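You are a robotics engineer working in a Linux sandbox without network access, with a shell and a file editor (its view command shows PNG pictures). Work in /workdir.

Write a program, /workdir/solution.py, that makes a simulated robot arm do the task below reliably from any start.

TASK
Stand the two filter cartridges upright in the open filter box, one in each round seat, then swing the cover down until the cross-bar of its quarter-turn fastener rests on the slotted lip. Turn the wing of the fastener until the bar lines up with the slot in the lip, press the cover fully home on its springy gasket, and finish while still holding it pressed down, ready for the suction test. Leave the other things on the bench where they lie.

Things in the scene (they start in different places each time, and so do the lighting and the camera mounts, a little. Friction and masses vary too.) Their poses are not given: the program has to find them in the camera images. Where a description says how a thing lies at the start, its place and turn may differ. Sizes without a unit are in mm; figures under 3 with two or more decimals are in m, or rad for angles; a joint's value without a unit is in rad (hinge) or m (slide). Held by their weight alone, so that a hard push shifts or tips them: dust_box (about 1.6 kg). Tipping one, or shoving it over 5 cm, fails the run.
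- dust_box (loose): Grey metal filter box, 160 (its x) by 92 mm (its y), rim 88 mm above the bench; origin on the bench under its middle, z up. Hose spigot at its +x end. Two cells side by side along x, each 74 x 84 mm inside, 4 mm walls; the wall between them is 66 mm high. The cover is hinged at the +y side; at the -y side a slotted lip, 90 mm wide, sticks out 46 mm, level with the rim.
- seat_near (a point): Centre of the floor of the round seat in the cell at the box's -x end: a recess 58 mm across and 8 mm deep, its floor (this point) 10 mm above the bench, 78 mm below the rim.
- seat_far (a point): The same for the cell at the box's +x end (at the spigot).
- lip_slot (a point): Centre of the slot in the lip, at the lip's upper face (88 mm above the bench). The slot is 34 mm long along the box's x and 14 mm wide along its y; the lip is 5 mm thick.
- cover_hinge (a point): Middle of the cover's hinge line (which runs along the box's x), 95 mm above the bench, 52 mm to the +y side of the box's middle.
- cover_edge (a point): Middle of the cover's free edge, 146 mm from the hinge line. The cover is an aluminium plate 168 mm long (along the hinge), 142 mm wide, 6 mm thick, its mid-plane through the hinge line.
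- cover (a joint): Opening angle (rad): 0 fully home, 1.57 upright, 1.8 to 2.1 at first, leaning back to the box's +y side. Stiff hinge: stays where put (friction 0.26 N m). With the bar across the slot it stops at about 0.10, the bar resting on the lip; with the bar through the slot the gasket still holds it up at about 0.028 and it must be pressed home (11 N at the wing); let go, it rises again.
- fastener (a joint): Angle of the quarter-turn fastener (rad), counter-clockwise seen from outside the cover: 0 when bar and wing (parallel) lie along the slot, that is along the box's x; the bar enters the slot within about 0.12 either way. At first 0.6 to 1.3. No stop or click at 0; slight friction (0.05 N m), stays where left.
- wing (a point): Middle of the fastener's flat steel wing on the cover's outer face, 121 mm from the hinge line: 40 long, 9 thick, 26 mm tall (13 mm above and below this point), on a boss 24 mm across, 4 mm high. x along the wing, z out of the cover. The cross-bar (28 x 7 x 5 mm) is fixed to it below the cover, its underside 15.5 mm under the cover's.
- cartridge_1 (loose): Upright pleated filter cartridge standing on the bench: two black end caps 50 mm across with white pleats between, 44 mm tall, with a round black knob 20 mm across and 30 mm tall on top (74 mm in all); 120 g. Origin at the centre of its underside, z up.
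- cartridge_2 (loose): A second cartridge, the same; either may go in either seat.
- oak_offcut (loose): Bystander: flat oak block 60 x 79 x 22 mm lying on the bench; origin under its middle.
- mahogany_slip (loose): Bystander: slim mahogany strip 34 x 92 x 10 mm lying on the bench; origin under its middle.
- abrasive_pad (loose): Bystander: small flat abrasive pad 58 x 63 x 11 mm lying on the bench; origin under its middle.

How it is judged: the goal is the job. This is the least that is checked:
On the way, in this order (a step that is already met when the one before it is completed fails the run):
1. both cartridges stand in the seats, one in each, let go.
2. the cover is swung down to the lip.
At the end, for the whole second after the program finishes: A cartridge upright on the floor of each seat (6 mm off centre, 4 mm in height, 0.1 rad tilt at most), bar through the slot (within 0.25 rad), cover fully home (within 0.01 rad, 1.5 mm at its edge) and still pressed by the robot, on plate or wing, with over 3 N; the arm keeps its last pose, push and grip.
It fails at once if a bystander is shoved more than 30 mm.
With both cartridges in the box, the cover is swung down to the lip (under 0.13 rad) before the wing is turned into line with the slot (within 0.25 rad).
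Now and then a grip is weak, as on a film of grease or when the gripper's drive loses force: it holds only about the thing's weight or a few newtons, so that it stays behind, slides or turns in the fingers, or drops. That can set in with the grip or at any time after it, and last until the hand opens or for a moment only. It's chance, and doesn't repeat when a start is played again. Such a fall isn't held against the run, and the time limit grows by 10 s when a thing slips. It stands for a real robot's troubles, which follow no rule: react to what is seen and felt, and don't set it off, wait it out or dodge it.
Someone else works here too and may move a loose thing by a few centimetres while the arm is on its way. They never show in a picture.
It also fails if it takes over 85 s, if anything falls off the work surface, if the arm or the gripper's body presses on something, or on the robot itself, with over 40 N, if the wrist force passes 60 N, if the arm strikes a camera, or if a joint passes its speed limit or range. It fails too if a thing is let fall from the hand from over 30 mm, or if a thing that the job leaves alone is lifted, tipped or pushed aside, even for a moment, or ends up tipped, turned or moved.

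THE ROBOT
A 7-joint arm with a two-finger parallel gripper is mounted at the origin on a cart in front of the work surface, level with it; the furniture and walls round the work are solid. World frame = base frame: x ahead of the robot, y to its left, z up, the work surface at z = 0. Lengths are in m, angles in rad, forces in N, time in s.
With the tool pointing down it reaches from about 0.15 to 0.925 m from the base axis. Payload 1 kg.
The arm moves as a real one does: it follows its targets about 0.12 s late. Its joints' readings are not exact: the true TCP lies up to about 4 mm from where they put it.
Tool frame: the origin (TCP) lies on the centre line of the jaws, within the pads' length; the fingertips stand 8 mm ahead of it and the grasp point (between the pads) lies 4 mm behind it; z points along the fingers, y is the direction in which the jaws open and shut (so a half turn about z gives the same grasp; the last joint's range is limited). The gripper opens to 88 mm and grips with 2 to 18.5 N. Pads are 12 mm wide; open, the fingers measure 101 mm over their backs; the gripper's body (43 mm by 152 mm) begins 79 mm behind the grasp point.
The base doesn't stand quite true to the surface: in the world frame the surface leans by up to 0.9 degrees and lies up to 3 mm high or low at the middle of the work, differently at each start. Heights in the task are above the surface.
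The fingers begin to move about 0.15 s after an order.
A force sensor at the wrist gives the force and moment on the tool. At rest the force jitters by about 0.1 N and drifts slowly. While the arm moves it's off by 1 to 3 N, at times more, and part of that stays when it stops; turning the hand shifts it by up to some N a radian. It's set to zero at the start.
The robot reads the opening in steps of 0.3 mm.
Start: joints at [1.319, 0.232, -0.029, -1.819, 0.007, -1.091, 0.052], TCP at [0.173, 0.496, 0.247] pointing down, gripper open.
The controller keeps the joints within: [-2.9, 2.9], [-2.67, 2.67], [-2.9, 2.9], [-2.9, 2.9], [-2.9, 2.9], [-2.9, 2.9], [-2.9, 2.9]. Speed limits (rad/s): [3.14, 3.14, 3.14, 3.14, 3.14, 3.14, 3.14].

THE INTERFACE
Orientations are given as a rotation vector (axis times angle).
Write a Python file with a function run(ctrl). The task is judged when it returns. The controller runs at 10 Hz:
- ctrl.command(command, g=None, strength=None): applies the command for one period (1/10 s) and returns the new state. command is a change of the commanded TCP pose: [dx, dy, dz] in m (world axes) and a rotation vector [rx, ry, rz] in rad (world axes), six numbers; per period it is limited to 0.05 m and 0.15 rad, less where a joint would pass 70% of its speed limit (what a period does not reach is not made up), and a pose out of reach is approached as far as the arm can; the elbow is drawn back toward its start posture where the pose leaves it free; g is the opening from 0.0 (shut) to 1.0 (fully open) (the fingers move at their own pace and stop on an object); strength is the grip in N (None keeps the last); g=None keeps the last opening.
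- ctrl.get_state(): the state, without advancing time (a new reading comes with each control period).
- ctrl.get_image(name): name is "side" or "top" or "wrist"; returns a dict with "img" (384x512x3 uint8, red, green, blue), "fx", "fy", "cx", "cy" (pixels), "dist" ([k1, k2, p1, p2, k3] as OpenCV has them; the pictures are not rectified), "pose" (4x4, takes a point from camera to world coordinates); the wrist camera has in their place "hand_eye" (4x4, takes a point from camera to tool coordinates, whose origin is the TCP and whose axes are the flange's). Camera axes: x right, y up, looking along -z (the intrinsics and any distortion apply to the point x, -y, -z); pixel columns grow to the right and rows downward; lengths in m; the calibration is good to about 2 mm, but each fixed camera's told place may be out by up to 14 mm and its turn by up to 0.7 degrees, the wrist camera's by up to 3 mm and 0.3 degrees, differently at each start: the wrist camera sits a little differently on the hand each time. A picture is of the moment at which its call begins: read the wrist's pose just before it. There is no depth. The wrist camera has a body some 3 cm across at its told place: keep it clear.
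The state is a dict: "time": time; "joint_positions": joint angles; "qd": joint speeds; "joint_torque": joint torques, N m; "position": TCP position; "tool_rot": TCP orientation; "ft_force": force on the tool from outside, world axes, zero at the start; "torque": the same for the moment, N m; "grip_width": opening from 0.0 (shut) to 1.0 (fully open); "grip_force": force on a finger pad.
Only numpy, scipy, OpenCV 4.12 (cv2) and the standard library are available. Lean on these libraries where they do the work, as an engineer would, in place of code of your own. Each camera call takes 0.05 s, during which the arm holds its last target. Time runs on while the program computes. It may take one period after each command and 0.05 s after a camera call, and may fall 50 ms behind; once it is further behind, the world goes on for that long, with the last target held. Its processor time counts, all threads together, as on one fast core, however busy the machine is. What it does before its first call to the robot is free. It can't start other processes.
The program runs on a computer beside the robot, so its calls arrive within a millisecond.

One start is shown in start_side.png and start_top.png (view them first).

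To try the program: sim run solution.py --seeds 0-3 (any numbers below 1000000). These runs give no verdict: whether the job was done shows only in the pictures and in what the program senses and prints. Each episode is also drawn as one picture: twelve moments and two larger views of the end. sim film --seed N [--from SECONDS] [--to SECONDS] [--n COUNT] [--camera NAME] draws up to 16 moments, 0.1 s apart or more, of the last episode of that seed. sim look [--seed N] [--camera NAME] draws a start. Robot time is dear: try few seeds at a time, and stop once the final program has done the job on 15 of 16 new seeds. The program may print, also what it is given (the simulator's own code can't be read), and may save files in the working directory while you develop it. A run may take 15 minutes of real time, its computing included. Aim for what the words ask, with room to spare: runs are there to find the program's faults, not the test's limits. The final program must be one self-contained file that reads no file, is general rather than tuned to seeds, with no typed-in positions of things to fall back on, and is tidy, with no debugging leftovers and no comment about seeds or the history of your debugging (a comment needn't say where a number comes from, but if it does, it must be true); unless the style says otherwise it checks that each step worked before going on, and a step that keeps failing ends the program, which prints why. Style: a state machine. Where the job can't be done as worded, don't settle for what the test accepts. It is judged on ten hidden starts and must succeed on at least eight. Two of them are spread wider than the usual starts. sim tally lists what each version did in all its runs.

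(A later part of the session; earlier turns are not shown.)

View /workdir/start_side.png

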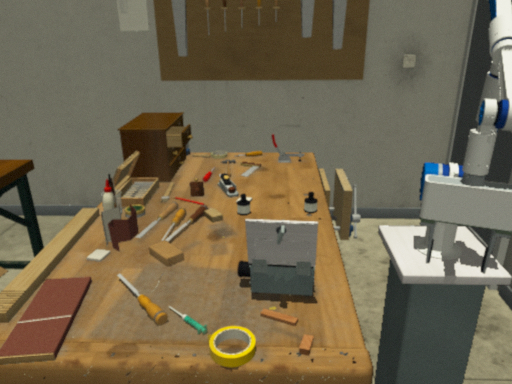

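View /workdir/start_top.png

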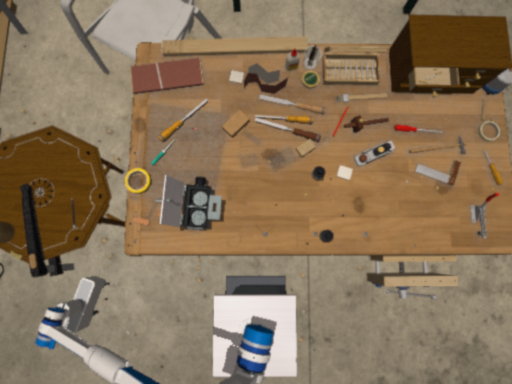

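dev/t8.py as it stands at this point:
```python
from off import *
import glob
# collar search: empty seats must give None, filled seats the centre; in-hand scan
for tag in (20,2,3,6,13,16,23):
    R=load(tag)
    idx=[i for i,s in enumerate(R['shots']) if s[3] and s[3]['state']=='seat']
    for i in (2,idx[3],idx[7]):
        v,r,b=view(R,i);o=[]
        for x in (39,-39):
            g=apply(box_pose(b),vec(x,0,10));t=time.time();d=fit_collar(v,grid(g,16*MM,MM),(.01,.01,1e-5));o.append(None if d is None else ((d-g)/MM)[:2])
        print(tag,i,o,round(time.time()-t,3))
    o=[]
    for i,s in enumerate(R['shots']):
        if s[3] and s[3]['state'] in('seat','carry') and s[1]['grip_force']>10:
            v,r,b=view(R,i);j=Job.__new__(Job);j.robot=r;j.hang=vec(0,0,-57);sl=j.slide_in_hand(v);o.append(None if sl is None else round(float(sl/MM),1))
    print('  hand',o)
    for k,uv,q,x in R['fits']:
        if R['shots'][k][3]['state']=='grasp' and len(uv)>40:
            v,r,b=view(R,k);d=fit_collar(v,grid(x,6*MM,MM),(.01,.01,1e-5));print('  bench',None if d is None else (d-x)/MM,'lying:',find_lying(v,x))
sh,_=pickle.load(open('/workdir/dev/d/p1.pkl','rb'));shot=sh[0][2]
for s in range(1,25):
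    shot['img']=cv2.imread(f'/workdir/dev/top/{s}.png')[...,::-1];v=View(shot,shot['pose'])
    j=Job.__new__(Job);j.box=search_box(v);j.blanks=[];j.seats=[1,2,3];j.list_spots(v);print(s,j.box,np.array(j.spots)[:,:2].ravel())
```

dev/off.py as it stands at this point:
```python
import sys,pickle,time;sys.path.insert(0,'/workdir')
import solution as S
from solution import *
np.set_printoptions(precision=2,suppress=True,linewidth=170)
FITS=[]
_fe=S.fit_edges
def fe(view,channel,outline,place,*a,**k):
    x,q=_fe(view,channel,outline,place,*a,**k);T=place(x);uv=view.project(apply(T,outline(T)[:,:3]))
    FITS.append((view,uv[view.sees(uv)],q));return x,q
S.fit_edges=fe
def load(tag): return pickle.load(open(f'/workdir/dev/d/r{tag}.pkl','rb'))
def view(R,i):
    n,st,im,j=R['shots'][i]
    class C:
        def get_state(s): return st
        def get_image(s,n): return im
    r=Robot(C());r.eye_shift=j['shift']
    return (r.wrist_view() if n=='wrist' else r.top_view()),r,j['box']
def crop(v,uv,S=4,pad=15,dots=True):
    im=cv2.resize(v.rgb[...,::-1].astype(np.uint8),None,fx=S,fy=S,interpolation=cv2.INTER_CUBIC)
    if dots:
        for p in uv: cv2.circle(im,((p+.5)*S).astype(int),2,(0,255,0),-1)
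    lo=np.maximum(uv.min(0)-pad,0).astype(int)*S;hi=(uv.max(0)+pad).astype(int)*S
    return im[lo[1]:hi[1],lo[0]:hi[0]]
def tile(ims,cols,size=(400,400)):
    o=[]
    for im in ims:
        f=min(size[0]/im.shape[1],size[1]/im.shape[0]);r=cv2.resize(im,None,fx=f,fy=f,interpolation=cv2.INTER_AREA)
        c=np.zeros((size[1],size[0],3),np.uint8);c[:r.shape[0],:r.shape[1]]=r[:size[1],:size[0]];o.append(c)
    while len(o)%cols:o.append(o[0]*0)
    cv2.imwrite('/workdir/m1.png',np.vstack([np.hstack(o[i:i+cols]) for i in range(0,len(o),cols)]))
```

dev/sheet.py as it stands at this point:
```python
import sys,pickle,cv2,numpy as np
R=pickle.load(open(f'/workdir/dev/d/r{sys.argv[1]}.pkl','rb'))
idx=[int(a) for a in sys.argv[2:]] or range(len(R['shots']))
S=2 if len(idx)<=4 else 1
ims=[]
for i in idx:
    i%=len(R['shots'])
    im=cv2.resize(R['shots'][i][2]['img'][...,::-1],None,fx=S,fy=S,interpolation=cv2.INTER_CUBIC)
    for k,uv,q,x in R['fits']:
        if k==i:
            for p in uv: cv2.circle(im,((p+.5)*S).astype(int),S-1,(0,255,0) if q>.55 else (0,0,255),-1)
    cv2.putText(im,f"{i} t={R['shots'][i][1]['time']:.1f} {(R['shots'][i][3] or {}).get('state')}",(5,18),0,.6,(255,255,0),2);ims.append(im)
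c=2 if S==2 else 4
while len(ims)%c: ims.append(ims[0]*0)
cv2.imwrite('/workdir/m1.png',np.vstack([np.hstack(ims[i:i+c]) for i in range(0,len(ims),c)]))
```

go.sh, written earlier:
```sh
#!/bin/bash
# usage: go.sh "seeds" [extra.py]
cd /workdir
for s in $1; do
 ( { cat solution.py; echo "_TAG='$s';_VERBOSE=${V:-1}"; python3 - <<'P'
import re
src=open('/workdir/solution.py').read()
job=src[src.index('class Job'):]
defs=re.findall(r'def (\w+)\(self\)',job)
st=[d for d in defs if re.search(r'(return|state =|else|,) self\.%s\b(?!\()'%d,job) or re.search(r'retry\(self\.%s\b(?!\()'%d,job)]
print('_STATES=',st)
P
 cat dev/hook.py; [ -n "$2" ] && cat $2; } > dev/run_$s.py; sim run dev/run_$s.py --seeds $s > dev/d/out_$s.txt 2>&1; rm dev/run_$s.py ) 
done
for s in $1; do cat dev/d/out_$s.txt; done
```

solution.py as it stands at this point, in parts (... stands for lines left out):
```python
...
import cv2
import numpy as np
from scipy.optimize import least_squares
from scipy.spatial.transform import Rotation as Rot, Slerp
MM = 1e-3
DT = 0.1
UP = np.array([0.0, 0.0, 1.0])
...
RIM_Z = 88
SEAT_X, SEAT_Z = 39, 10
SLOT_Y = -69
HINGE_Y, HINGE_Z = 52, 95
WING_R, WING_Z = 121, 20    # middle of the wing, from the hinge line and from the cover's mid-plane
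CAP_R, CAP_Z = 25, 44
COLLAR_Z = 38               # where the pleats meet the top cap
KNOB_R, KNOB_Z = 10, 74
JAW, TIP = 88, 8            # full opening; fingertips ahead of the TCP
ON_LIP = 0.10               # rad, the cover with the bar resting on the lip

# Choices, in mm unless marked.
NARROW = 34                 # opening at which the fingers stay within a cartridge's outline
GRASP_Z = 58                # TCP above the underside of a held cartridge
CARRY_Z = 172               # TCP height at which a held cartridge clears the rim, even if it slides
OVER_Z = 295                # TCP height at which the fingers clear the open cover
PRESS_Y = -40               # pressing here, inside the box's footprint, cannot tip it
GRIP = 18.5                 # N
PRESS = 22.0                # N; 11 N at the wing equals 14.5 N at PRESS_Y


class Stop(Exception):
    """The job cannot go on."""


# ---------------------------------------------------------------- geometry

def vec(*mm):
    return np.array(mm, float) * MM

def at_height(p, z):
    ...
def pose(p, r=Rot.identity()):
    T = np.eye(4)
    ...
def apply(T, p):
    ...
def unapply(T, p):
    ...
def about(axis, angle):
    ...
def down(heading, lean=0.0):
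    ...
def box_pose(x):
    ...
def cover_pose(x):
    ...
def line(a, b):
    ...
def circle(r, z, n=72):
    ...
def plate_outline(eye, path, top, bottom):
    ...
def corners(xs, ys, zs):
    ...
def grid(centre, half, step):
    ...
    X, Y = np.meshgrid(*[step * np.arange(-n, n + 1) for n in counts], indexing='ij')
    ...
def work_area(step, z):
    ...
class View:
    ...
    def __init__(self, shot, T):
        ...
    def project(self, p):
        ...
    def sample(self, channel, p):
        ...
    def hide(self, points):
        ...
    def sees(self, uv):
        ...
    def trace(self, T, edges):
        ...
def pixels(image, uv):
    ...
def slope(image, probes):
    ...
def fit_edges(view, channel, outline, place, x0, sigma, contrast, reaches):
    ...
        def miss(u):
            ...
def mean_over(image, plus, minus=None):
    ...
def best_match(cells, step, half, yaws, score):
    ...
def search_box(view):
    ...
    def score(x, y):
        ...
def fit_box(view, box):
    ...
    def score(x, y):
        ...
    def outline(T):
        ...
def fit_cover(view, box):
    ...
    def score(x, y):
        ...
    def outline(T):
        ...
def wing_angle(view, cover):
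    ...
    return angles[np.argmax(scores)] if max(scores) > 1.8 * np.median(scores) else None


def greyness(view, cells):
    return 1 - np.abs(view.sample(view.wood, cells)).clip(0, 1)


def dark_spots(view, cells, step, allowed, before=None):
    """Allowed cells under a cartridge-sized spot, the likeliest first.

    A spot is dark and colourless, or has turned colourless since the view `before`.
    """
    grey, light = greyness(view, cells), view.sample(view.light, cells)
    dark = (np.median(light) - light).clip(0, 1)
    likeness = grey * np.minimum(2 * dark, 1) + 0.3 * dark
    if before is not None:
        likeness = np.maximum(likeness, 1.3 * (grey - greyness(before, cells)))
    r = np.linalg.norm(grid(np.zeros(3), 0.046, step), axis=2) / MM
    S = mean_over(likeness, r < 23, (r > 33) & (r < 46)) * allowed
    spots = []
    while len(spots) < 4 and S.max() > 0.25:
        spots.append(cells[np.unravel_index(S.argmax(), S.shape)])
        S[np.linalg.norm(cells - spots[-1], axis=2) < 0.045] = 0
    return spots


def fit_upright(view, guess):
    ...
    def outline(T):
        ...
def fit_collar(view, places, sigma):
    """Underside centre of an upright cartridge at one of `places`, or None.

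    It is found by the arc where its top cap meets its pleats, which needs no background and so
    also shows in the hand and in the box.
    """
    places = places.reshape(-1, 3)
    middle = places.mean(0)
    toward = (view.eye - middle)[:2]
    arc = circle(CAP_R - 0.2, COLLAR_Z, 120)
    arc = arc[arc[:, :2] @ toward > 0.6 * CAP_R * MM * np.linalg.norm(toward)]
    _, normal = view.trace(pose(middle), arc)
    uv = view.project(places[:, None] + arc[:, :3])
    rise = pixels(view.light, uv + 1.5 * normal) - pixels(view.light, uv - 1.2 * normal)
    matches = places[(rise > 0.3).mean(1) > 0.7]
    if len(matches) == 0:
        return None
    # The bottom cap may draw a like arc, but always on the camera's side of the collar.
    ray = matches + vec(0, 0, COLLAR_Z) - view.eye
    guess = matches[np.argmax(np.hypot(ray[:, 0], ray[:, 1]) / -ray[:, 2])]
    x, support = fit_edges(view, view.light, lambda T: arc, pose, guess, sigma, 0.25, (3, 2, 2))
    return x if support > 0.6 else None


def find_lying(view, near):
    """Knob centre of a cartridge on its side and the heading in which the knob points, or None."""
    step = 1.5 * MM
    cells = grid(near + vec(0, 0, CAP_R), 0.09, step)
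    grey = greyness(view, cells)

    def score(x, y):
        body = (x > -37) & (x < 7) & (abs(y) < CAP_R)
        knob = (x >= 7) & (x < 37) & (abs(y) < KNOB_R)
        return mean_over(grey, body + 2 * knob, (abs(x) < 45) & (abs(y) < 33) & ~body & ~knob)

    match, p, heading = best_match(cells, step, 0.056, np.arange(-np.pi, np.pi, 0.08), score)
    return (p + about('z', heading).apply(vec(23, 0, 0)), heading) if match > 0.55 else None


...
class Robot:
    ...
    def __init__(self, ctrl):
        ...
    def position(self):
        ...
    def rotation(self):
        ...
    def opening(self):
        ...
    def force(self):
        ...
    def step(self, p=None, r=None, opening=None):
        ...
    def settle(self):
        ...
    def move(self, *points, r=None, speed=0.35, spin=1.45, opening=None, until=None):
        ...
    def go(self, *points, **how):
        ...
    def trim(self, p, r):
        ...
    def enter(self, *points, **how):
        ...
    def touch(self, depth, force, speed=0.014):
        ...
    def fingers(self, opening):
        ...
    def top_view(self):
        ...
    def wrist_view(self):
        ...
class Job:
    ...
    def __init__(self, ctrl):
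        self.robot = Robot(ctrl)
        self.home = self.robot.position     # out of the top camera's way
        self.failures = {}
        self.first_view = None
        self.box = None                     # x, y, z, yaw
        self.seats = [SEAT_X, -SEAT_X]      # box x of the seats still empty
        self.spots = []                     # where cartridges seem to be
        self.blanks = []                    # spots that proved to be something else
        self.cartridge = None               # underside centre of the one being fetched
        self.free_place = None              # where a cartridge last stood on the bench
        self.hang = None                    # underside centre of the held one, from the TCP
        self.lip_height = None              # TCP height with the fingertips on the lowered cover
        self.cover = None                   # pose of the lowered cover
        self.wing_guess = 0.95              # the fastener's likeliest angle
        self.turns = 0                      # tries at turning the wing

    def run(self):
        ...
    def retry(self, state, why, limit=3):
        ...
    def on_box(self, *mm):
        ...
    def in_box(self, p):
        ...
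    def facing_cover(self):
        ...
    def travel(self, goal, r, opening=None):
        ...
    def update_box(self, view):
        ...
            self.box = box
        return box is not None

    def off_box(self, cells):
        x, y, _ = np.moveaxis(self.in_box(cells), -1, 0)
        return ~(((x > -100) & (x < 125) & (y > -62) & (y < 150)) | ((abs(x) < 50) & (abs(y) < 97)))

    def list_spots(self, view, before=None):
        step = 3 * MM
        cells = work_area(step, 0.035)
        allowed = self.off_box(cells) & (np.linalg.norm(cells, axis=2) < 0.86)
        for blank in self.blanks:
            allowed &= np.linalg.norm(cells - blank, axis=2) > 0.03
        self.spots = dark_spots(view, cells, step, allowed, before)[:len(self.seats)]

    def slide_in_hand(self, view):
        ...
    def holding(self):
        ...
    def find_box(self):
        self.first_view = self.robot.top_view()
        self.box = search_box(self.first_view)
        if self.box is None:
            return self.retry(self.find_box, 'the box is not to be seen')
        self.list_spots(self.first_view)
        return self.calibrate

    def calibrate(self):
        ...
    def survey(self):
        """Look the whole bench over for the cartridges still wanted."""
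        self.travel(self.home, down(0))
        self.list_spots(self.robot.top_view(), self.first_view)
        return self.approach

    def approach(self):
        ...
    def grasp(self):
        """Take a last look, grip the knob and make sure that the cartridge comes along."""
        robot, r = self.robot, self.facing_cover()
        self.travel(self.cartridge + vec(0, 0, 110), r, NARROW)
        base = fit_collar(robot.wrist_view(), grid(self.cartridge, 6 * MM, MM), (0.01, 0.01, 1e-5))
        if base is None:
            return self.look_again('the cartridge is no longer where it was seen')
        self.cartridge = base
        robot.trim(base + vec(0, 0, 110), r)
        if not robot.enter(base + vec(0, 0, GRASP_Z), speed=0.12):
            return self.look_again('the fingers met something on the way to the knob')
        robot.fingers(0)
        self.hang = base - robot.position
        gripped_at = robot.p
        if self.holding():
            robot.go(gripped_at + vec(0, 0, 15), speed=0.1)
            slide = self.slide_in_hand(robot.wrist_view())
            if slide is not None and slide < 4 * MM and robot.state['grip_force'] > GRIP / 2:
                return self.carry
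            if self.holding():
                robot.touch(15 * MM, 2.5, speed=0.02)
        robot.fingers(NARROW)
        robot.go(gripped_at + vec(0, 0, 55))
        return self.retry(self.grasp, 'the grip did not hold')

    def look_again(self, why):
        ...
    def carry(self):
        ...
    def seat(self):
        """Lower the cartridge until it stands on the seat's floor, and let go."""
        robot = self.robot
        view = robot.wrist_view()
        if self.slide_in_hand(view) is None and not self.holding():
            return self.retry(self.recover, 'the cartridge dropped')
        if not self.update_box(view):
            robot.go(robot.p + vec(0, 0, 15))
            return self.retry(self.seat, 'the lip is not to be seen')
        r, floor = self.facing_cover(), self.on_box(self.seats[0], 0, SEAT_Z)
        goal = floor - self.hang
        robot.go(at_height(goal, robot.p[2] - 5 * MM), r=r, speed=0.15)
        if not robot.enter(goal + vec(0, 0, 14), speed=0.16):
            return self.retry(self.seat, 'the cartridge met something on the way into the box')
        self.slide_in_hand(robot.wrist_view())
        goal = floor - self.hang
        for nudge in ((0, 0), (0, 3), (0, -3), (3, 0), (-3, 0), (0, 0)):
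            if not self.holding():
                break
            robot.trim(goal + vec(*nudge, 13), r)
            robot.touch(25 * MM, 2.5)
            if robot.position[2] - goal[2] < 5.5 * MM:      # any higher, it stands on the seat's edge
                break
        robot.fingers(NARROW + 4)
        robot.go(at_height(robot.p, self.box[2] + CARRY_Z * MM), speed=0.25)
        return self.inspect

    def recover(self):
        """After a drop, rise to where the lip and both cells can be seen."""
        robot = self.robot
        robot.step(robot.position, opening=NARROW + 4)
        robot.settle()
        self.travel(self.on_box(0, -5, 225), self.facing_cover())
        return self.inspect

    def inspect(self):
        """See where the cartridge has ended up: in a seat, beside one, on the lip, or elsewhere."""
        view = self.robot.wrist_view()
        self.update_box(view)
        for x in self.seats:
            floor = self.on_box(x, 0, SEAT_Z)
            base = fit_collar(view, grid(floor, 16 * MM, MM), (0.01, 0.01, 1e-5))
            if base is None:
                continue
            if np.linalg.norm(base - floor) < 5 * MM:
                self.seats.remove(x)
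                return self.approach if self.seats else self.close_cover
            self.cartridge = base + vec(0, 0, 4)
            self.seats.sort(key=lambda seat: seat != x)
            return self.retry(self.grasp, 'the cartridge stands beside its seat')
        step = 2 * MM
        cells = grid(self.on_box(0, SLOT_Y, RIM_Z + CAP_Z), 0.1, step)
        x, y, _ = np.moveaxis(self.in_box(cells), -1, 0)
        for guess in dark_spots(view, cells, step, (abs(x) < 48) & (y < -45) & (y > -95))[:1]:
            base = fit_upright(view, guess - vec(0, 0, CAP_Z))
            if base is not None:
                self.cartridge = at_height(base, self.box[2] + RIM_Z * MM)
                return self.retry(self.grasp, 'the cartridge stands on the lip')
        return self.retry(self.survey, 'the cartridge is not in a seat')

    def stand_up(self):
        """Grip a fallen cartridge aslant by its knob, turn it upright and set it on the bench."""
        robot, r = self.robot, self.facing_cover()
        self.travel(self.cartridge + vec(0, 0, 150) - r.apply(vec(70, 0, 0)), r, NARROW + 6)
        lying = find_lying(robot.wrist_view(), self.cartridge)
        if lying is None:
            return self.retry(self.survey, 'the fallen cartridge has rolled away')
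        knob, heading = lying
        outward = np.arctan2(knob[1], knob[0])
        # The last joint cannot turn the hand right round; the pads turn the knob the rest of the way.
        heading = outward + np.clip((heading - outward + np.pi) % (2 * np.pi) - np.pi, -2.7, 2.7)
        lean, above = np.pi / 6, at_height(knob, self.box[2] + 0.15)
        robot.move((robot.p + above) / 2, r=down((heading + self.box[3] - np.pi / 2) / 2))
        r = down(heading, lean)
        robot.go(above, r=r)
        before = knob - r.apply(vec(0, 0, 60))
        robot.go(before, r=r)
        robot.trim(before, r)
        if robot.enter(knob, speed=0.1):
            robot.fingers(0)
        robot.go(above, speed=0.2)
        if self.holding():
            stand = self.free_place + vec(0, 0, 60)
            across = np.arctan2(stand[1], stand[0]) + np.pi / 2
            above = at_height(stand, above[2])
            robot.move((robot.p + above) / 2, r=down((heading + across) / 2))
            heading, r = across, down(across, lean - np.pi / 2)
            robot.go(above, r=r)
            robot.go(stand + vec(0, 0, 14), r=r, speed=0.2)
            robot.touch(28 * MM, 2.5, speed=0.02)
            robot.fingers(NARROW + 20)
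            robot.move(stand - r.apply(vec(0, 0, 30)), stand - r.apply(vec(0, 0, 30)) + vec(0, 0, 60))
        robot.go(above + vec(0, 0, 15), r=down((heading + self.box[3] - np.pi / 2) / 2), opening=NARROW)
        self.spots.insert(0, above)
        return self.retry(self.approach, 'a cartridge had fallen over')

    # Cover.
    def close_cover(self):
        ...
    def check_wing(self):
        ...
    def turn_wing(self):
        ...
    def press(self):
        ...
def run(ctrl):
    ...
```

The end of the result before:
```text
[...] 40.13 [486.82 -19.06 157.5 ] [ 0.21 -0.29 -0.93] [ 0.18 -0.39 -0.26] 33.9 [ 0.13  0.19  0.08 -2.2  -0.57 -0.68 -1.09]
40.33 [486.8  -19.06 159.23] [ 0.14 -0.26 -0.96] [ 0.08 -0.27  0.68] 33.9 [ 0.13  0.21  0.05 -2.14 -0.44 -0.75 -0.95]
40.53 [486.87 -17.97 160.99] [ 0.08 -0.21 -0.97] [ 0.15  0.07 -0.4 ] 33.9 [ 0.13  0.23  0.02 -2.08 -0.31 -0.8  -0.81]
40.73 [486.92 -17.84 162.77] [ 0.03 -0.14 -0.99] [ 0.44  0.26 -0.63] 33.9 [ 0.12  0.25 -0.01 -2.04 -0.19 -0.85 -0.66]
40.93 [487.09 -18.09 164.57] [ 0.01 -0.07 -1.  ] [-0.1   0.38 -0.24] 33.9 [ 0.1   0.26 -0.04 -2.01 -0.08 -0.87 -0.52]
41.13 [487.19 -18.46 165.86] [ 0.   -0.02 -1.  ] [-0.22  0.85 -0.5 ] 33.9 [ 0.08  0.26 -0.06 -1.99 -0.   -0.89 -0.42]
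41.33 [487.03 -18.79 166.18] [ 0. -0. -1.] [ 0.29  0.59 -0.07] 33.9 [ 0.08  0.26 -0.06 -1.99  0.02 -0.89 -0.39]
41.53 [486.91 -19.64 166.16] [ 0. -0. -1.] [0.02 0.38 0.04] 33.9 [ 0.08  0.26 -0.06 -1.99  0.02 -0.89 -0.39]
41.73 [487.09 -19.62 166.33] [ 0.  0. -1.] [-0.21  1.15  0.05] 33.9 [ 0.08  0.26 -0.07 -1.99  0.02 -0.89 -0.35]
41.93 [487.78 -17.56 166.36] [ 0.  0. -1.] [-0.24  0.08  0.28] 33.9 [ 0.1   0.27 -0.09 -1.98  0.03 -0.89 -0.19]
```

```bash
cd /workdir; python3 - <<'E'
s=open('solution.py').read()
def rep(a,b):
    global s
    assert s.count(a)==1,(s.count(a),a)
    s=s.replace(a,b)
rep('''    x, support = fit_edges(view, view.light, lambda T: arc, pose, guess, sigma, 0.25, (3, 2, 2))
    return x if support > 0.6 else None
''','''    x, support = fit_edges(view, view.light, lambda T: arc, pose, guess, sigma, 0.25, (3, 2, 2))
    rim = arc[None, :, :3] * [1, 1, 0]
    pleats = np.median(view.sample(view.light, x + rim + vec(0, 0, COLLAR_Z - 7)))
    knob = np.median(view.sample(view.light, x + rim * KNOB_R / CAP_R + vec(0, 0, CAP_Z + 10)))
    return x if support > 0.6 and pleats - knob > 0.4 else None
''')
rep('''    grey = greyness(view, cells)

    def score(x, y):
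        body = (x > -37) & (x < 7) & (abs(y) < CAP_R)
        knob = (x >= 7) & (x < 37) & (abs(y) < KNOB_R)
        return mean_over(grey, body + 2 * knob, (abs(x) < 45) & (abs(y) < 33) & ~body & ~knob)

    match, p, heading = best_match(cells, step, 0.056, np.arange(-np.pi, np.pi, 0.08), score)
    return (p + about('z', heading).apply(vec(23, 0, 0)), heading) if match > 0.55 else None
''','''    grey, light = greyness(view, cells), view.sample(view.light, cells)

    def score(x, y):
        z = x + KNOB_Z / 2      # along the cartridge's axis
        body = (z > 0) & (z < CAP_Z) & (abs(y) < CAP_R)
        knob = (z >= CAP_Z) & (z < KNOB_Z) & (abs(y) < KNOB_R)
        pleats = (z > 7) & (z < COLLAR_Z - 1) & (abs(y) < 18)
        return (mean_over(grey, body + 2 * knob, (abs(x) < 45) & (abs(y) < 33) & ~body & ~knob)
                + 0.4 * np.minimum(mean_over(light, pleats, knob), 1))

    match, p, heading = best_match(cells, step, 0.056, np.arange(-np.pi, np.pi, 0.08), score)
    grip = p + about('z', heading).apply(vec(LYING_GRASP_Z - KNOB_Z / 2, 0, 0))
    return (grip, heading) if match > 0.9 else None
''')
rep('"""Knob centre of a cartridge on its side and the heading in which the knob points, or None."""','"""Where to grip a cartridge that lies on its side, and the heading of its knob; or None."""')
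rep("CARRY_Z = 172 ","LYING_GRASP_Z = 65          # the same for one picked up from its side\nCARRY_Z = 172 ")
rep('''        """After a drop, rise to where the lip and both cells can be seen."""
        robot = self.robot
        robot.step(robot.position, opening=NARROW + 4)
        robot.settle()
        self.travel(self.on_box(0, -5, 225), self.facing_cover())
        return self.inspect
''','''        """After a drop, see whether the cartridge stands on the lip before looking into the box."""
        robot, r = self.robot, self.facing_cover()
        robot.settle()
        self.travel(self.on_box(0, SLOT_Y, 225), r, NARROW)
        view = robot.wrist_view()
        for x in (0, 30, -30):
            base = fit_collar(view, grid(self.on_box(x, SLOT_Y, RIM_Z), 25 * MM, MM), LEVEL)
            if base is not None:
                self.cartridge = base
                return self.grasp
        self.travel(self.on_box(0, 0, 190), r)
        return self.inspect
''')
a=s.index("        step = 2 * MM\n        cells = grid(self.on_box(0, SLOT_Y, RIM_Z + CAP_Z)");b=s.index("        return self.retry(self.survey, 'the cartridge is not in a seat')")
s=s[:a]+s[b:]
rep("in a seat, beside one, on the lip, or elsewhere","in a seat, beside one, or elsewhere")
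s=s.replace("(0.01, 0.01, 1e-5)","LEVEL")
rep("\n\nclass Stop(","LEVEL = (0.01, 0.01, 1e-5)  # m; the freedom given to a fit whose height is known\n\n\nclass Stop(")
a=s.index("        # The last joint cannot turn");b=s.index("    # Cover.")
s=s[:a]+'''        # The last joint cannot turn the hand right round; the pads turn the knob the rest of the way.
        heading = outward + np.clip((heading - outward + np.pi) % (2 * np.pi) - np.pi, -2.8, 2.8)
        lean, above = 0.33, at_height(knob, self.box[2] + 0.16)
        r = down(heading, lean)
        before = knob - r.apply(vec(0, 0, 45))
        robot.move((robot.p + above) / 2, r=down((heading + facing) / 2))
        robot.move(above, r=r)
        robot.go(before, r=r)
        robot.trim(before, r)
        if robot.enter(knob, speed=0.08):
            robot.fingers(0)
        robot.go(above, speed=0.25)
        if self.holding():
            stand = self.free_place + vec(0, 0, LYING_GRASP_Z)
            across = np.arctan2(stand[1], stand[0]) + np.pi / 2
            above = at_height(stand, above[2])
            robot.move((robot.p + above) / 2, r=down((heading + across) / 2))
            heading, r = across, down(across, lean - np.pi / 2)
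            robot.move(above, r=r)
            robot.go(stand + vec(0, 0, 14), r=r, speed=0.2)
            robot.touch(28 * MM, 2.5, speed=0.02)
            robot.fingers(NARROW + 10)
            robot.move(above, speed=0.2)
        robot.move(above, r=down((heading + facing) / 2), opening=NARROW)
        self.spots.insert(0, at_height(above, 0.035))
        return self.retry(self.approach, 'a cartridge had fallen over', limit=2)

'''+s[b:]
rep('''        robot, r = self.robot, self.facing_cover()
        self.travel(self.cartridge + vec(0, 0, 150) - r.apply(vec(70, 0, 0)), r, NARROW + 6)
''','''        robot, r, facing = self.robot, self.facing_cover(), self.box[3] - np.pi / 2
        self.travel(self.cartridge + vec(0, 0, 150) - r.apply(vec(70, 0, 0)), r, NARROW)
''')
open('solution.py','w').write(s)
E
python3 dev/t8.py | head -44; cat > dev/t9.py <<'E'
from off import *
bm=S.best_match
def b2(*a):
    o=bm(*a);print('   match',round(o[0],2));return o
S.best_match=b2
R=load(4)
for i in (14,15,17):
    v,r,b=view(R,i);print(find_lying(v,vec(495,-25,b[2]/MM)))
R=load(5)
for i in (12,14):
    v,r,b=view(R,i);print([fit_collar(v,grid(apply(box_pose(b),vec(x,0,10)),16*MM,MM),LEVEL) for x in (39,-39)])
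R=load(23)
for k,uv,q,x in R['fits']:
    if R['shots'][k][3]['state']=='grasp' and len(uv)>40: v,r,b=view(R,k);print(find_lying(v,x))
E
python3 dev/t9.py
```

```text
20 2 [None, None] 0.005
20 9 [array([0.55, 0.76]), None] 0.003
20 16 [array([0.99, 0.47]), array([-0.5 ,  0.65])] 0.01
  hand [-0.9, -0.8, -0.7, -2.6, -2.4, -2.6]
  bench [-0.24  0.63 -0.  ] lying: None
  bench [-0.25  0.63  0.  ] lying: None
2 2 [None, None] 0.003
2 15 [array([-0.37,  0.24]), None] 0.003
2 29 [array([0.35, 0.26]), array([-1.1 , -0.14])] 0.01
  hand [-0.2, -0.1, -0.0, -0.1, 0.2, 0.1, 0.2, 0.3, 0.3, 0.2, 0.3, 0.4, 0.4, 0.3, 0.4, 0.4, 0.6, 0.5, 0.3]
  bench [-0.01 -0.01  0.  ] lying: None
  bench [-0.09  0.06  0.  ] lying: None
3 2 [None, None] 0.003
3 13 [array([-0.21,  0.13]), None] 0.003
3 25 [array([1.07, 0.13]), array([-0.7 , -0.28])] 0.01
  hand [-0.8, -1.5, -1.4, -0.8, -0.8, -1.1, -1.1, -0.8, -0.8, -1.0, -1.2, -1.0, -0.8, -0.6, -0.5]
  bench [-0.32  0.26  0.  ] lying: None
  bench [-0.44  0.32  0.  ] lying: None
6 2 [None, None] 0.003
6 14 [array([ 0.54, -0.06]), None] 0.003
6 27 [array([1.14, 0.12]), array([0.94, 0.32])] 0.009
  hand [0.1, -0.0, -0.1, 0.4, 0.4, 0.1, 0.1, -0.0, 0.0, 0.0, -0.4, -0.1, 0.1, 0.0, -0.2, -0.0, -0.1]
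  bench [-0.01  0.12  0.  ] lying: None
  bench [-0.08  0.16  0.  ] lying: None
13 2 [None, None] 0.003
13 15 [array([-0.48, -0.45]), None] 0.003
13 30 [array([-0.01, -0.49]), array([-0.41, -0.16])] 0.009
  hand [-0.9, -1.0, -1.0, -1.2, -1.2, -1.2, -1.1, -1.0, -1.1, -1.4, -1.5, -1.5, -1.6, -1.5, -1.5, -1.3, -1.7, -1.3, -1.3, -1.4]
  bench [0.03 0.34 0.  ] lying: None
  bench [0.08 0.41 0.  ] lying: None
16 2 [None, None] 0.004
16 15 [array([-0.31,  0.11]), None] 0.003
16 27 [array([-0.12,  0.16]), array([-0.12,  0.18])] 0.01
  hand [-0.7, -0.8, -1.1, -1.1, -1.1, -0.7, -0.8, -0.7, -1.0, -0.7, -0.8, -1.0, -0.9, -0.9, -1.0, -1.0, -0.8]
  bench [-0.05  0.53  0.  ] lying: None
  bench [-0.03  0.55  0.  ] lying: None
23 2 [None, None] 0.004
23 15 [array([-0.72,  0.42]), None] 0.003
23 29 [array([-0.19,  0.38]), array([-0.35,  0.53])] 0.01
  hand [-1.0, -1.2, -1.1, -0.9, -1.0, -1.0, -1.0, -1.1, -1.1, -1.8, -1.5, -1.8, -1.7, -1.5, -1.5, -1.3, -1.2, -1.6, -1.3]
  bench [-0.03  0.63  0.  ] lying: None
  bench [-0.07  0.53  0.  ] lying: None
1 [0.54 0.15 0.   0.37] [ 0.53 -0.23  0.6  -0.3   0.69 -0.47]
2 [ 0.59  0.04  0.   -0.28] [ 0.54 -0.21  0.5  -0.29  0.7  -0.5 ]
   match 1.03
(array([ 0.48, -0.02,  0.03]), np.float64(2.778407346410212))
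   match 1.14
(array([ 0.48, -0.02,  0.03]), np.float64(2.778407346410212))
   match 1.15
(array([ 0.48, -0.02,  0.03]), np.float64(2.778407346410212))
[array([0.52, 0.16, 0.01]), None]
[array([0.52, 0.15, 0.01]), None]
   match 0.71
None
   match 0.68
None
```

```bash
cd /workdir; V=0 dev/go.sh 4 dev/inj_a.py;  V=0 dev/go.sh 5 dev/inj_b.py
```

```text
seed 4: ran (57.45 s, 0.3 s of it while the program computed)
  peaks (forces smoothed over 0.04 s; joint_speed as a share of its limit): {'wrist_N': 25.82, 'joint_speed': 0.47}
  printed:
    [0.0] find_box
    [0.0] calibrate
    [5.1] approach
    [6.8] grasp
    [10.1] carry
    INJECT drop at [ 153.21 -240.    173.99]
    the cartridge dropped; trying again
    [11.2] recover
    [13.7] inspect
    the cartridge is not in a seat; trying again
    [13.7] survey
    [16.0] approach
    [19.4] grasp
    [22.4] carry
    [24.8] seat
    [29.6] inspect
    [29.6] approach
    [30.9] grasp
    [33.6] carry
    [35.2] seat
    [40.0] inspect
    [40.0] close_cover
    [45.2] check_wing
    [47.8] turn_wing
    [52.4] check_wing
    [53.1] press
    Done: the cover is home and held with 21 N
seed 4 drawn, picture: /workdir/pics/film_17_4.png
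1 run
seed 5: ran (51.38 s, 0.28 s of it while the program computed)
  peaks (forces smoothed over 0.04 s; joint_speed as a share of its limit): {'wrist_N': 25.92, 'joint_speed': 0.48}
  printed:
    [0.0] find_box
    [0.0] calibrate
    [5.0] approach
    [6.7] grasp
    [9.6] carry
    [11.8] seat
    [16.6] inspect
    [16.6] approach
    [18.6] grasp
    [21.4] carry
    INJECT drop at [ -13.69 -132.06  174.02]
    the cartridge dropped; trying again
    [23.5] recover
    [24.9] grasp
    [28.1] carry
    [29.1] seat
    [33.6] inspect
    [33.6] close_cover
    [39.1] check_wing
    [41.6] turn_wing
    [46.1] check_wing
    [46.8] press
    Done: the cover is home and held with 21 N
seed 5 drawn, picture: /workdir/pics/film_18_5.png
1 run
```

```bash
cd /workdir; cat > dev/top.py <<'E'
_carry=Job.carry;_T={'done':False}
def _c(self):
    if _T['done'] or len(self.seats)!=_LEFT: return _carry(self)
    _T['done']=True;rb=self.robot;r0=rb.r;t0=rb.state['time']
    ax=np.array([-np.sin(_PSI),np.cos(_PSI),0]);p=rb.p.copy()
    rb.go(p,r=Rot.from_rotvec(ax*0.95)*r0);rb.fingers(50);rb.move(p+vec(0,0,90));rb.go(p+vec(0,0,100),r=r0)
    print('INJECT topple, took',rb.state['time']-t0)
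    return self.retry(self.recover,'the cartridge dropped')
_c.__name__='carry';Job.carry=_c
E
for p in "a -1.3 1" "b 0.6 2" "c 2.7 1"; do set -- $p; { cat dev/top.py; echo "_PSI=$2;_LEFT=$3"; } > dev/top_$1.py; done
V=0 dev/go.sh 7 dev/top_a.py;  V=0 dev/go.sh 10 dev/top_c.py
```

```text
seed 7: ran (53.05 s, 1.15 s of it while the program computed)
  peaks (forces smoothed over 0.04 s; joint_speed as a share of its limit): {'wrist_N': 10.42, 'joint_speed': 0.67}
  printed:
    [0.0] find_box
    [0.0] calibrate
    [5.2] approach
    [7.3] grasp
    [10.2] carry
    [12.7] seat
    [17.5] inspect
    [17.5] approach
    [19.0] grasp
    INJECT topple, took 4.050000000000001
    the cartridge dropped; trying again
    [25.9] recover
    [28.4] inspect
    the cartridge is not in a seat; trying again
    [28.4] survey
    [30.7] approach
    [34.3] approach
    no cartridge is to be seen; trying again
    [34.3] survey
    [38.3] approach
    [40.4] approach
    no cartridge is to be seen; trying again
    [40.4] survey
    [42.7] approach
    [45.1] approach
    no cartridge is to be seen; trying again
    [45.1] survey
    [47.9] approach
    [51.5] approach
    Stopped: no cartridge is to be seen
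seed 7 drawn, picture: /workdir/pics/film_19_7.png
1 run
seed 10: ran (60.55 s, 0.3 s of it while the program computed)
  peaks (forces smoothed over 0.04 s; joint_speed as a share of its limit): {'wrist_N': 26.13, 'joint_speed': 0.69}
  printed:
    [0.0] find_box
    [0.0] calibrate
    [5.4] approach
    [7.0] grasp
    [9.9] carry
    [12.0] seat
    [16.8] inspect
    [16.8] approach
    [18.1] grasp
    INJECT topple, took 4.150000000000002
    the cartridge dropped; trying again
    [25.1] recover
    [27.6] inspect
    the cartridge is not in a seat; trying again
    [27.6] survey
    [30.0] approach
    [33.1] grasp
    [36.0] carry
    [38.0] seat
    [42.7] inspect
    [42.7] close_cover
    [48.1] check_wing
    [50.6] turn_wing
    [55.4] check_wing
    [56.1] press
    Done: the cover is home and held with 22 N
seed 10 drawn, picture: /workdir/pics/film_20_10.png
1 run
```

```bash
cd /workdir; python3 dev/sheet.py 7 9 10 11 12 13 14 15 16; cp m1.png m2.png;  sim film --seed 7 --from 22 --to 30 --n 12 --camera side
```

View /workdir/m2.png

```text
picture: /workdir/pics/part_1_7.png
```

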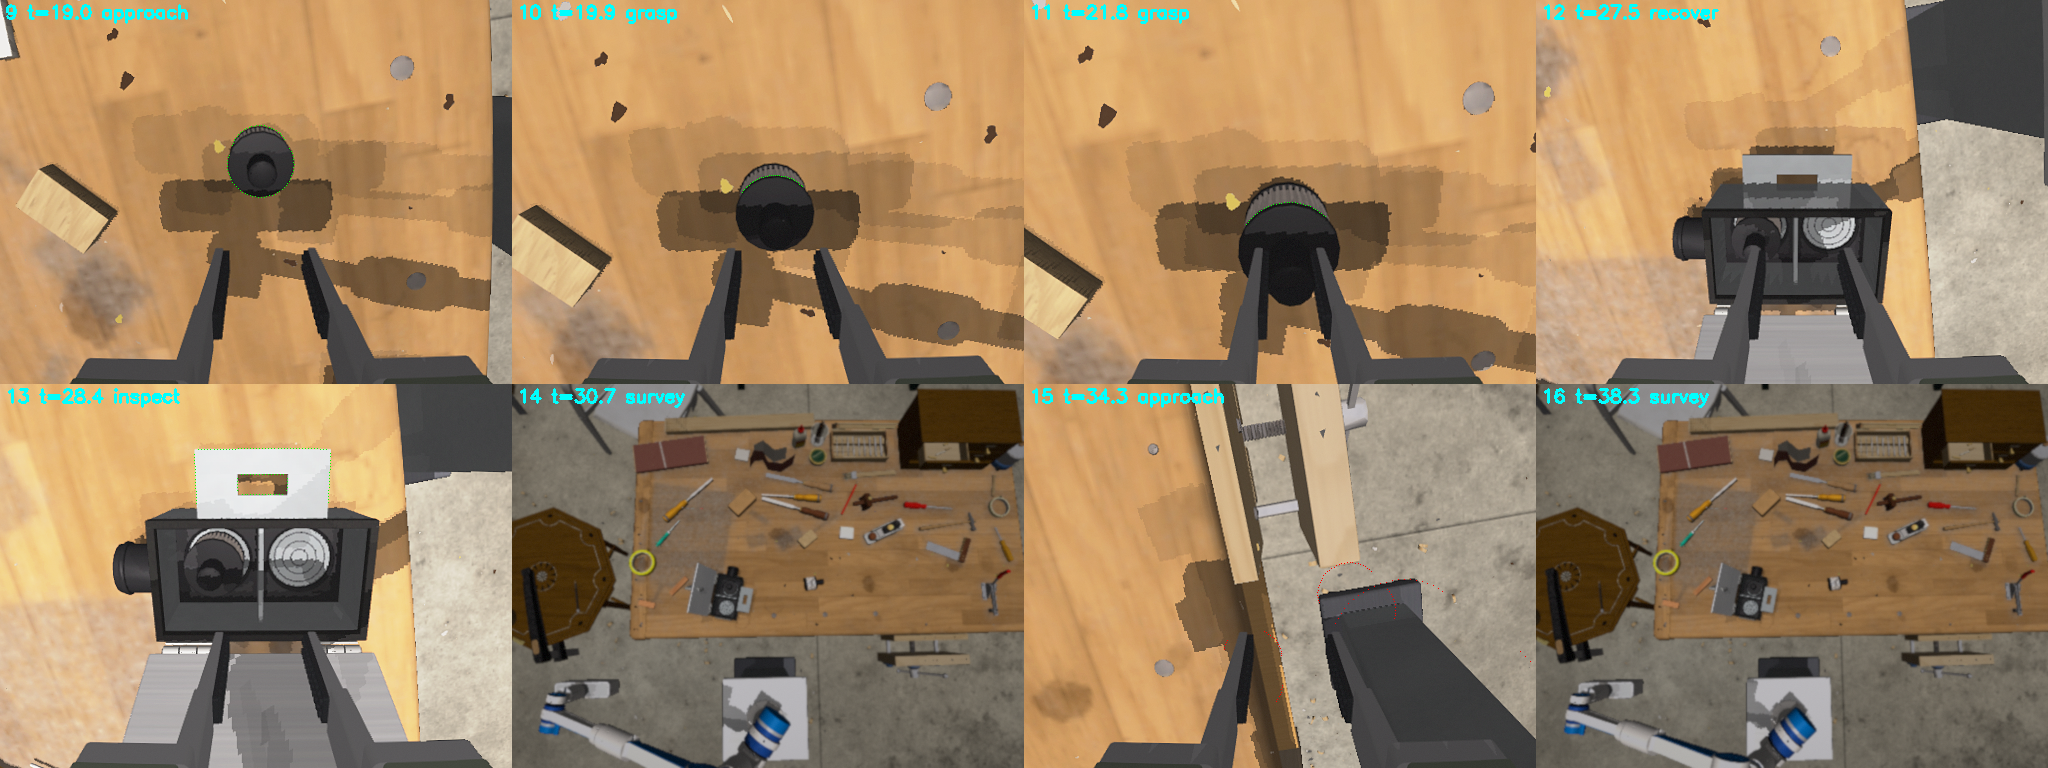

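```bash
cd /workdir; python3 - <<'E'
s=open('solution.py').read()
def rep(a,b):
    global s
    assert s.count(a)==1,(s.count(a),a)
    s=s.replace(a,b)
rep('''def dark_spots(view, cells, step, allowed, before=None):''','''def cartridge_spots(view, cells, step, allowed, background=None):''')
rep("    A spot is dark and colourless, or has turned colourless since the view `before`.","    An upright one is dark and colourless. A fallen one is only greyer than the `background`.")
rep('''    if before is not None:
        likeness = np.maximum(likeness, 1.3 * (grey - greyness(before, cells)))
''','''    if background is not None:
        likeness = 0.5 * likeness + (grey - background).clip(0, 1)
''')
s=s.replace("dark_spots(","cartridge_spots(")
rep('''    def list_spots(self, view, before=None):''','''    def list_spots(self, view):''')
rep('''allowed, before)[:len(self.seats)]
''','''allowed, self.background)[:len(self.seats)]
        if self.background is None:
            self.background = greyness(view, cells)
            for spot in self.spots:
                self.background[np.linalg.norm(cells - spot, axis=2) < 0.045] = 0
''')
rep("        self.first_view = None\n","        self.background = None              # greyness of the work area without the cartridges\n")
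rep('''        self.first_view = self.robot.top_view()
        self.box = search_box(self.first_view)''','''        view = self.robot.top_view()
        self.box = search_box(view)''')
rep("self.list_spots(self.first_view)","self.list_spots(view)")
rep("self.robot.top_view(), self.first_view)","self.robot.top_view())")
open('solution.py','w').write(s)
E
cat > dev/t10.py <<'E'
from off import *
for tag in (7,10,4):
    R=load(tag);j=Job.__new__(Job);j.blanks=[];j.seats=[1,2];j.background=None
    for i,s in enumerate(R['shots']):
        if s[0]=='top':
            v,r,b=view(R,i)
            if i==0:j.box=search_box(v)
            j.list_spots(v);print(tag,i,np.array(j.spots)[:,:2].ravel())
E
python3 dev/t10.py; sed -i 's/rb.go(p,r=Rot.from_rotvec(ax\*0.95)\*r0)/rb.go(p,r=Rot.from_rotvec(ax*1.15)*r0,spin=1.0)/' dev/top*.py;  V=0 dev/go.sh 7 dev/top_a.py; V=0 dev/go.sh 10 dev/top_c.py
```

```text
7 0 [ 0.61 -0.37  0.52 -0.19]
7 14 [ 0.51 -0.19  0.25 -0.56]
7 16 [ 0.51 -0.19  0.25 -0.56]
7 18 [ 0.51 -0.19  0.25 -0.56]
7 20 [ 0.51 -0.19  0.25 -0.56]
10 0 [ 0.6  -0.29  0.51 -0.2 ]
10 14 [ 0.56 -0.23]
4 0 [ 0.58 -0.23  0.47 -0.36]
4 8 [ 0.47 -0.36  0.56 -0.06]
seed 7: ran (78.14 s, 0.69 s of it while the program computed)
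  peaks (forces smoothed over 0.04 s; joint_speed as a share of its limit): {'wrist_N': 26.37, 'joint_speed': 0.69}
  printed:
    [0.0] find_box
    [0.0] calibrate
    [5.2] approach
    [7.4] grasp
    [10.3] carry
    [12.7] seat
    [17.5] inspect
    [17.5] approach
    [19.1] grasp
    INJECT topple, took 4.649999999999999
    the cartridge dropped; trying again
    [26.5] recover
    [29.1] inspect
    the cartridge is not in a seat; trying again
    [29.1] survey
    [31.3] approach
    [34.4] stand_up
    a cartridge had fallen over; trying again
    [47.9] approach
    [49.8] grasp
    [52.6] carry
    [54.6] seat
    [59.4] inspect
    [59.4] close_cover
    [65.0] check_wing
    [67.5] turn_wing
    [72.6] check_wing
    [73.3] press
    Done: the cover is home and held with 20 N
seed 7 drawn, picture: /workdir/pics/film_21_7.png
1 run
seed 10: ran (61.27 s, 0.32 s of it while the program computed)
  peaks (forces smoothed over 0.04 s; joint_speed as a share of its limit): {'wrist_N': 26.2, 'joint_speed': 0.7}
  printed:
    [0.0] find_box
    [0.0] calibrate
    [5.4] approach
    [7.1] grasp
    [10.0] carry
    [12.0] seat
    [16.8] inspect
    [16.8] approach
    [18.2] grasp
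    INJECT topple, took 4.75
    the cartridge dropped; trying again
    [25.7] recover
    [28.2] inspect
    the cartridge is not in a seat; trying again
    [28.2] survey
    [30.6] approach
    [33.8] grasp
    [36.7] carry
    [38.6] seat
    [43.4] inspect
    [43.4] close_cover
    [48.9] check_wing
    [51.4] turn_wing
    [56.1] check_wing
    [56.8] press
    Done: the cover is home and held with 22 N
seed 10 drawn, picture: /workdir/pics/film_22_10.png
1 run
```

```bash
cd /workdir; sim film --seed 7 --from 35 --to 50 --n 16 --camera side
```

View /workdir/pics/film_21_7.png

```text
picture: /workdir/pics/part_2_7.png
```

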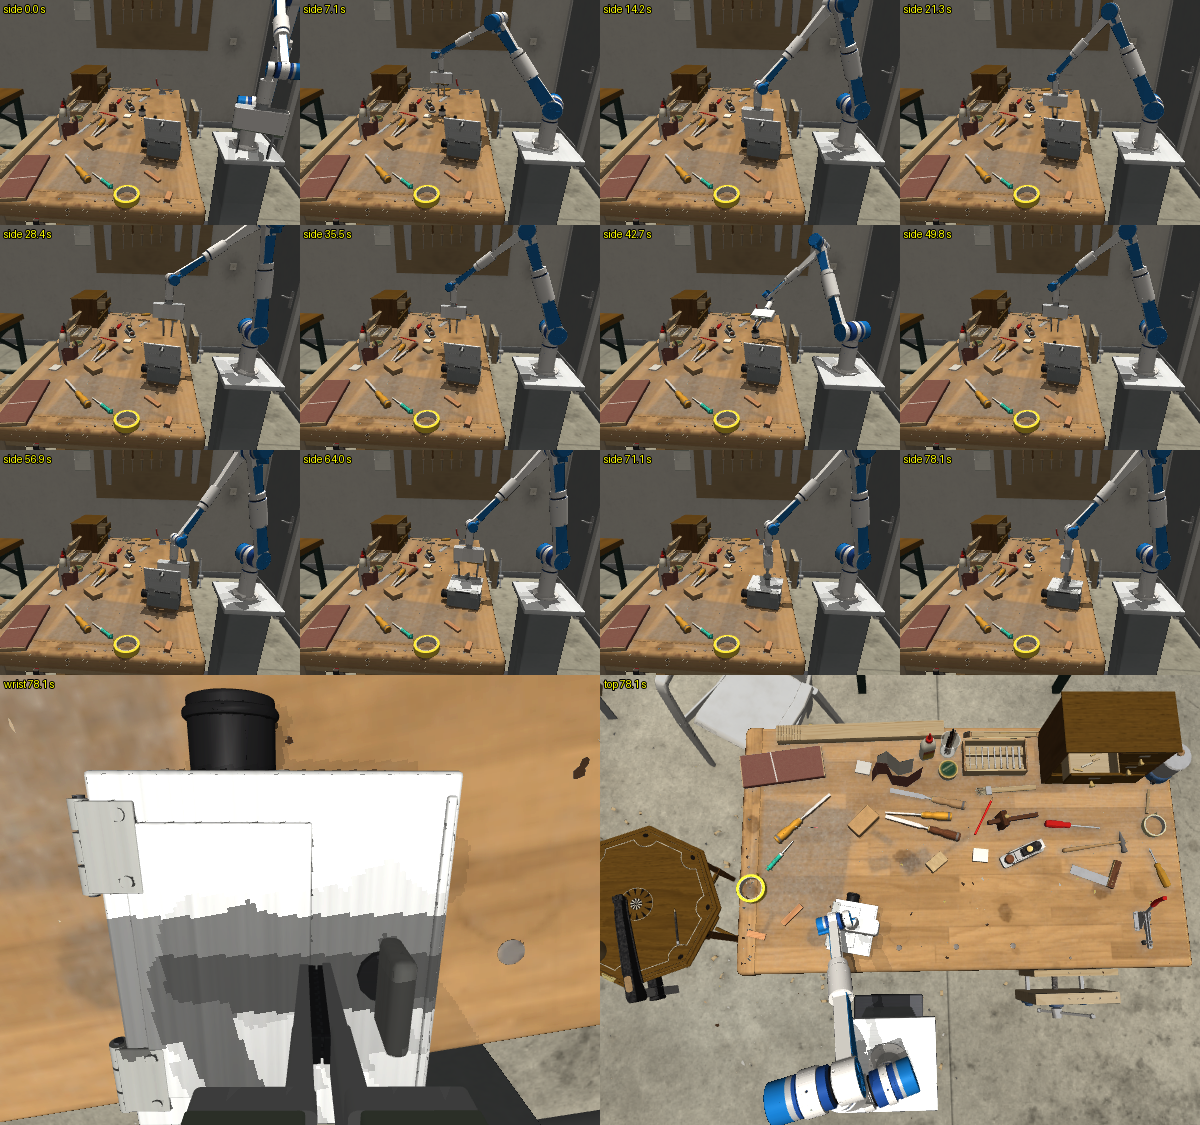

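```bash
cd /workdir; python3 - <<'E'
s=open('solution.py').read()
def rep(a,b):
    global s
    assert s.count(a)==1,(s.count(a),a)
    s=s.replace(a,b)
rep('''        if not robot.enter(goal + vec(0, 0, 14), speed=0.16):''','''        # The quick part ends high enough that shut fingers cannot ram a cartridge that has dropped.
        if not robot.enter(goal + vec(0, 0, 22), speed=0.16):''')
rep('''            robot.trim(goal + vec(*nudge, 13), r)
''','''            robot.go(goal + vec(*nudge, 13), r=r, speed=0.1)
            robot.trim(goal + vec(*nudge, 13), r)
''')
open('solution.py','w').write(s)
E
cat > dev/inj_c.py <<'E'
_I={'stay':0,'wing':0,'n':0,'drop':False}
def _inject(c,cmd,g,strength):
    j=_REC.get('job');st=_REC.get('state')
    if j is None: return cmd,g,strength
    if st=='grasp' and g==0 and not _I['stay']: _I['stay']=1;g=21.5/88;print('INJECT stays behind')
    if st=='seat' and len(j.seats)==1 and not _I['drop'] and j.in_box(j.robot.position)[2]<165: _I['drop']=True;_I['n']=3;print('INJECT drop in descent')
    if _I['n']>0: _I['n']-=1;g=0.3 if _I['n']>0 else 0.0
    if st=='turn_wing' and j.turns==0: strength=2.0
    return cmd,g,strength
E
cat > dev/lay.py <<'E'
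_carry=Job.carry;_H=list(_HEADS)
def _c(self):
    rb=self.robot
    if not _H: raise Stop('test over')
    h=_H.pop(0);r0=rb.r;p=rb.p.copy();psi=-1.4
    rb.go(p,r=Rot.from_rotvec(np.array([-np.sin(psi),np.cos(psi),0])*1.05)*r0);rb.fingers(50);rb.move(p+vec(0,0,90));rb.go(p+vec(0,70,90),r=r0)
    k,hd=find_lying(rb.wrist_view(),at_height(p,self.box[2]));k=k-about('z',hd).apply(vec(5,0,0))
    off=np.pi if h>1.6 else 0
    y0=hd+off;y1=h-np.pi if off else h
    rb.move(k+vec(0,0,60),r=down((y0-1.57)/2));rb.go(k+vec(0,0,40),r=down(y0));rb.go(k,speed=.1);rb.fingers(0);rb.move(k+vec(0,0,20))
    rb.go(k+vec(0,0,20),r=down(y1));rb.go(k+vec(0,0,1),speed=.05);rb.fingers(40);rb.move(k+vec(0,0,120));rb.go(rb.p,r=r0)
    print('INJECT laid at heading',h)
    self.spots=[at_height(k,.035)];self.failures={}
    return self.approach
_c.__name__='carry';Job.carry=_c
E
{ echo "_HEADS=[2.75,0.2]"; cat dev/lay.py; } > dev/lay_a.py
V=0 dev/go.sh 8 dev/inj_c.py;  V=0 dev/go.sh 19 dev/lay_a.py
```

```text
seed 8: ran (59.0 s, 0.3 s of it while the program computed)
  peaks (forces smoothed over 0.04 s; joint_speed as a share of its limit): {'wrist_N': 23.49, 'joint_speed': 0.48}; upsets: ['cartridge_1 was moved 16 mm at 6.9 s']
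  printed:
    [0.0] find_box
    [0.0] calibrate
    [5.2] approach
    [7.5] grasp
    INJECT stays behind
    the grip did not hold; trying again
    [13.2] grasp
    [16.4] carry
    [19.3] seat
    [24.4] inspect
    [24.4] approach
    [26.9] grasp
    [30.1] carry
    [33.0] seat
    INJECT drop in descent
    [36.2] inspect
    [36.2] close_cover
    [41.9] check_wing
    [44.2] turn_wing
    [48.8] check_wing
    [49.6] turn_wing
    the wing did not turn; trying again
    [53.5] check_wing
    [54.2] press
    Done: the cover is home and held with 20 N
seed 8 drawn, picture: /workdir/pics/film_23_8.png
1 run
seed 19: ran (80.92 s, 1.32 s of it while the program computed)
  peaks (forces smoothed over 0.04 s; joint_speed as a share of its limit): {'wrist_N': 6.18, 'joint_speed': 0.69}
  printed:
    [0.0] find_box
    [0.0] calibrate
    [5.1] approach
    [7.1] grasp
    INJECT laid at heading 2.75
    [25.4] approach
    [26.1] stand_up
    a cartridge had fallen over; trying again
    [42.0] approach
    [43.7] grasp
    INJECT laid at heading 0.2
    [60.0] approach
    [60.7] stand_up
    a cartridge had fallen over; trying again
    [75.0] approach
    [76.7] grasp
    Stopped: test over
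seed 19 drawn, picture: /workdir/pics/film_24_19.png
1 run
```

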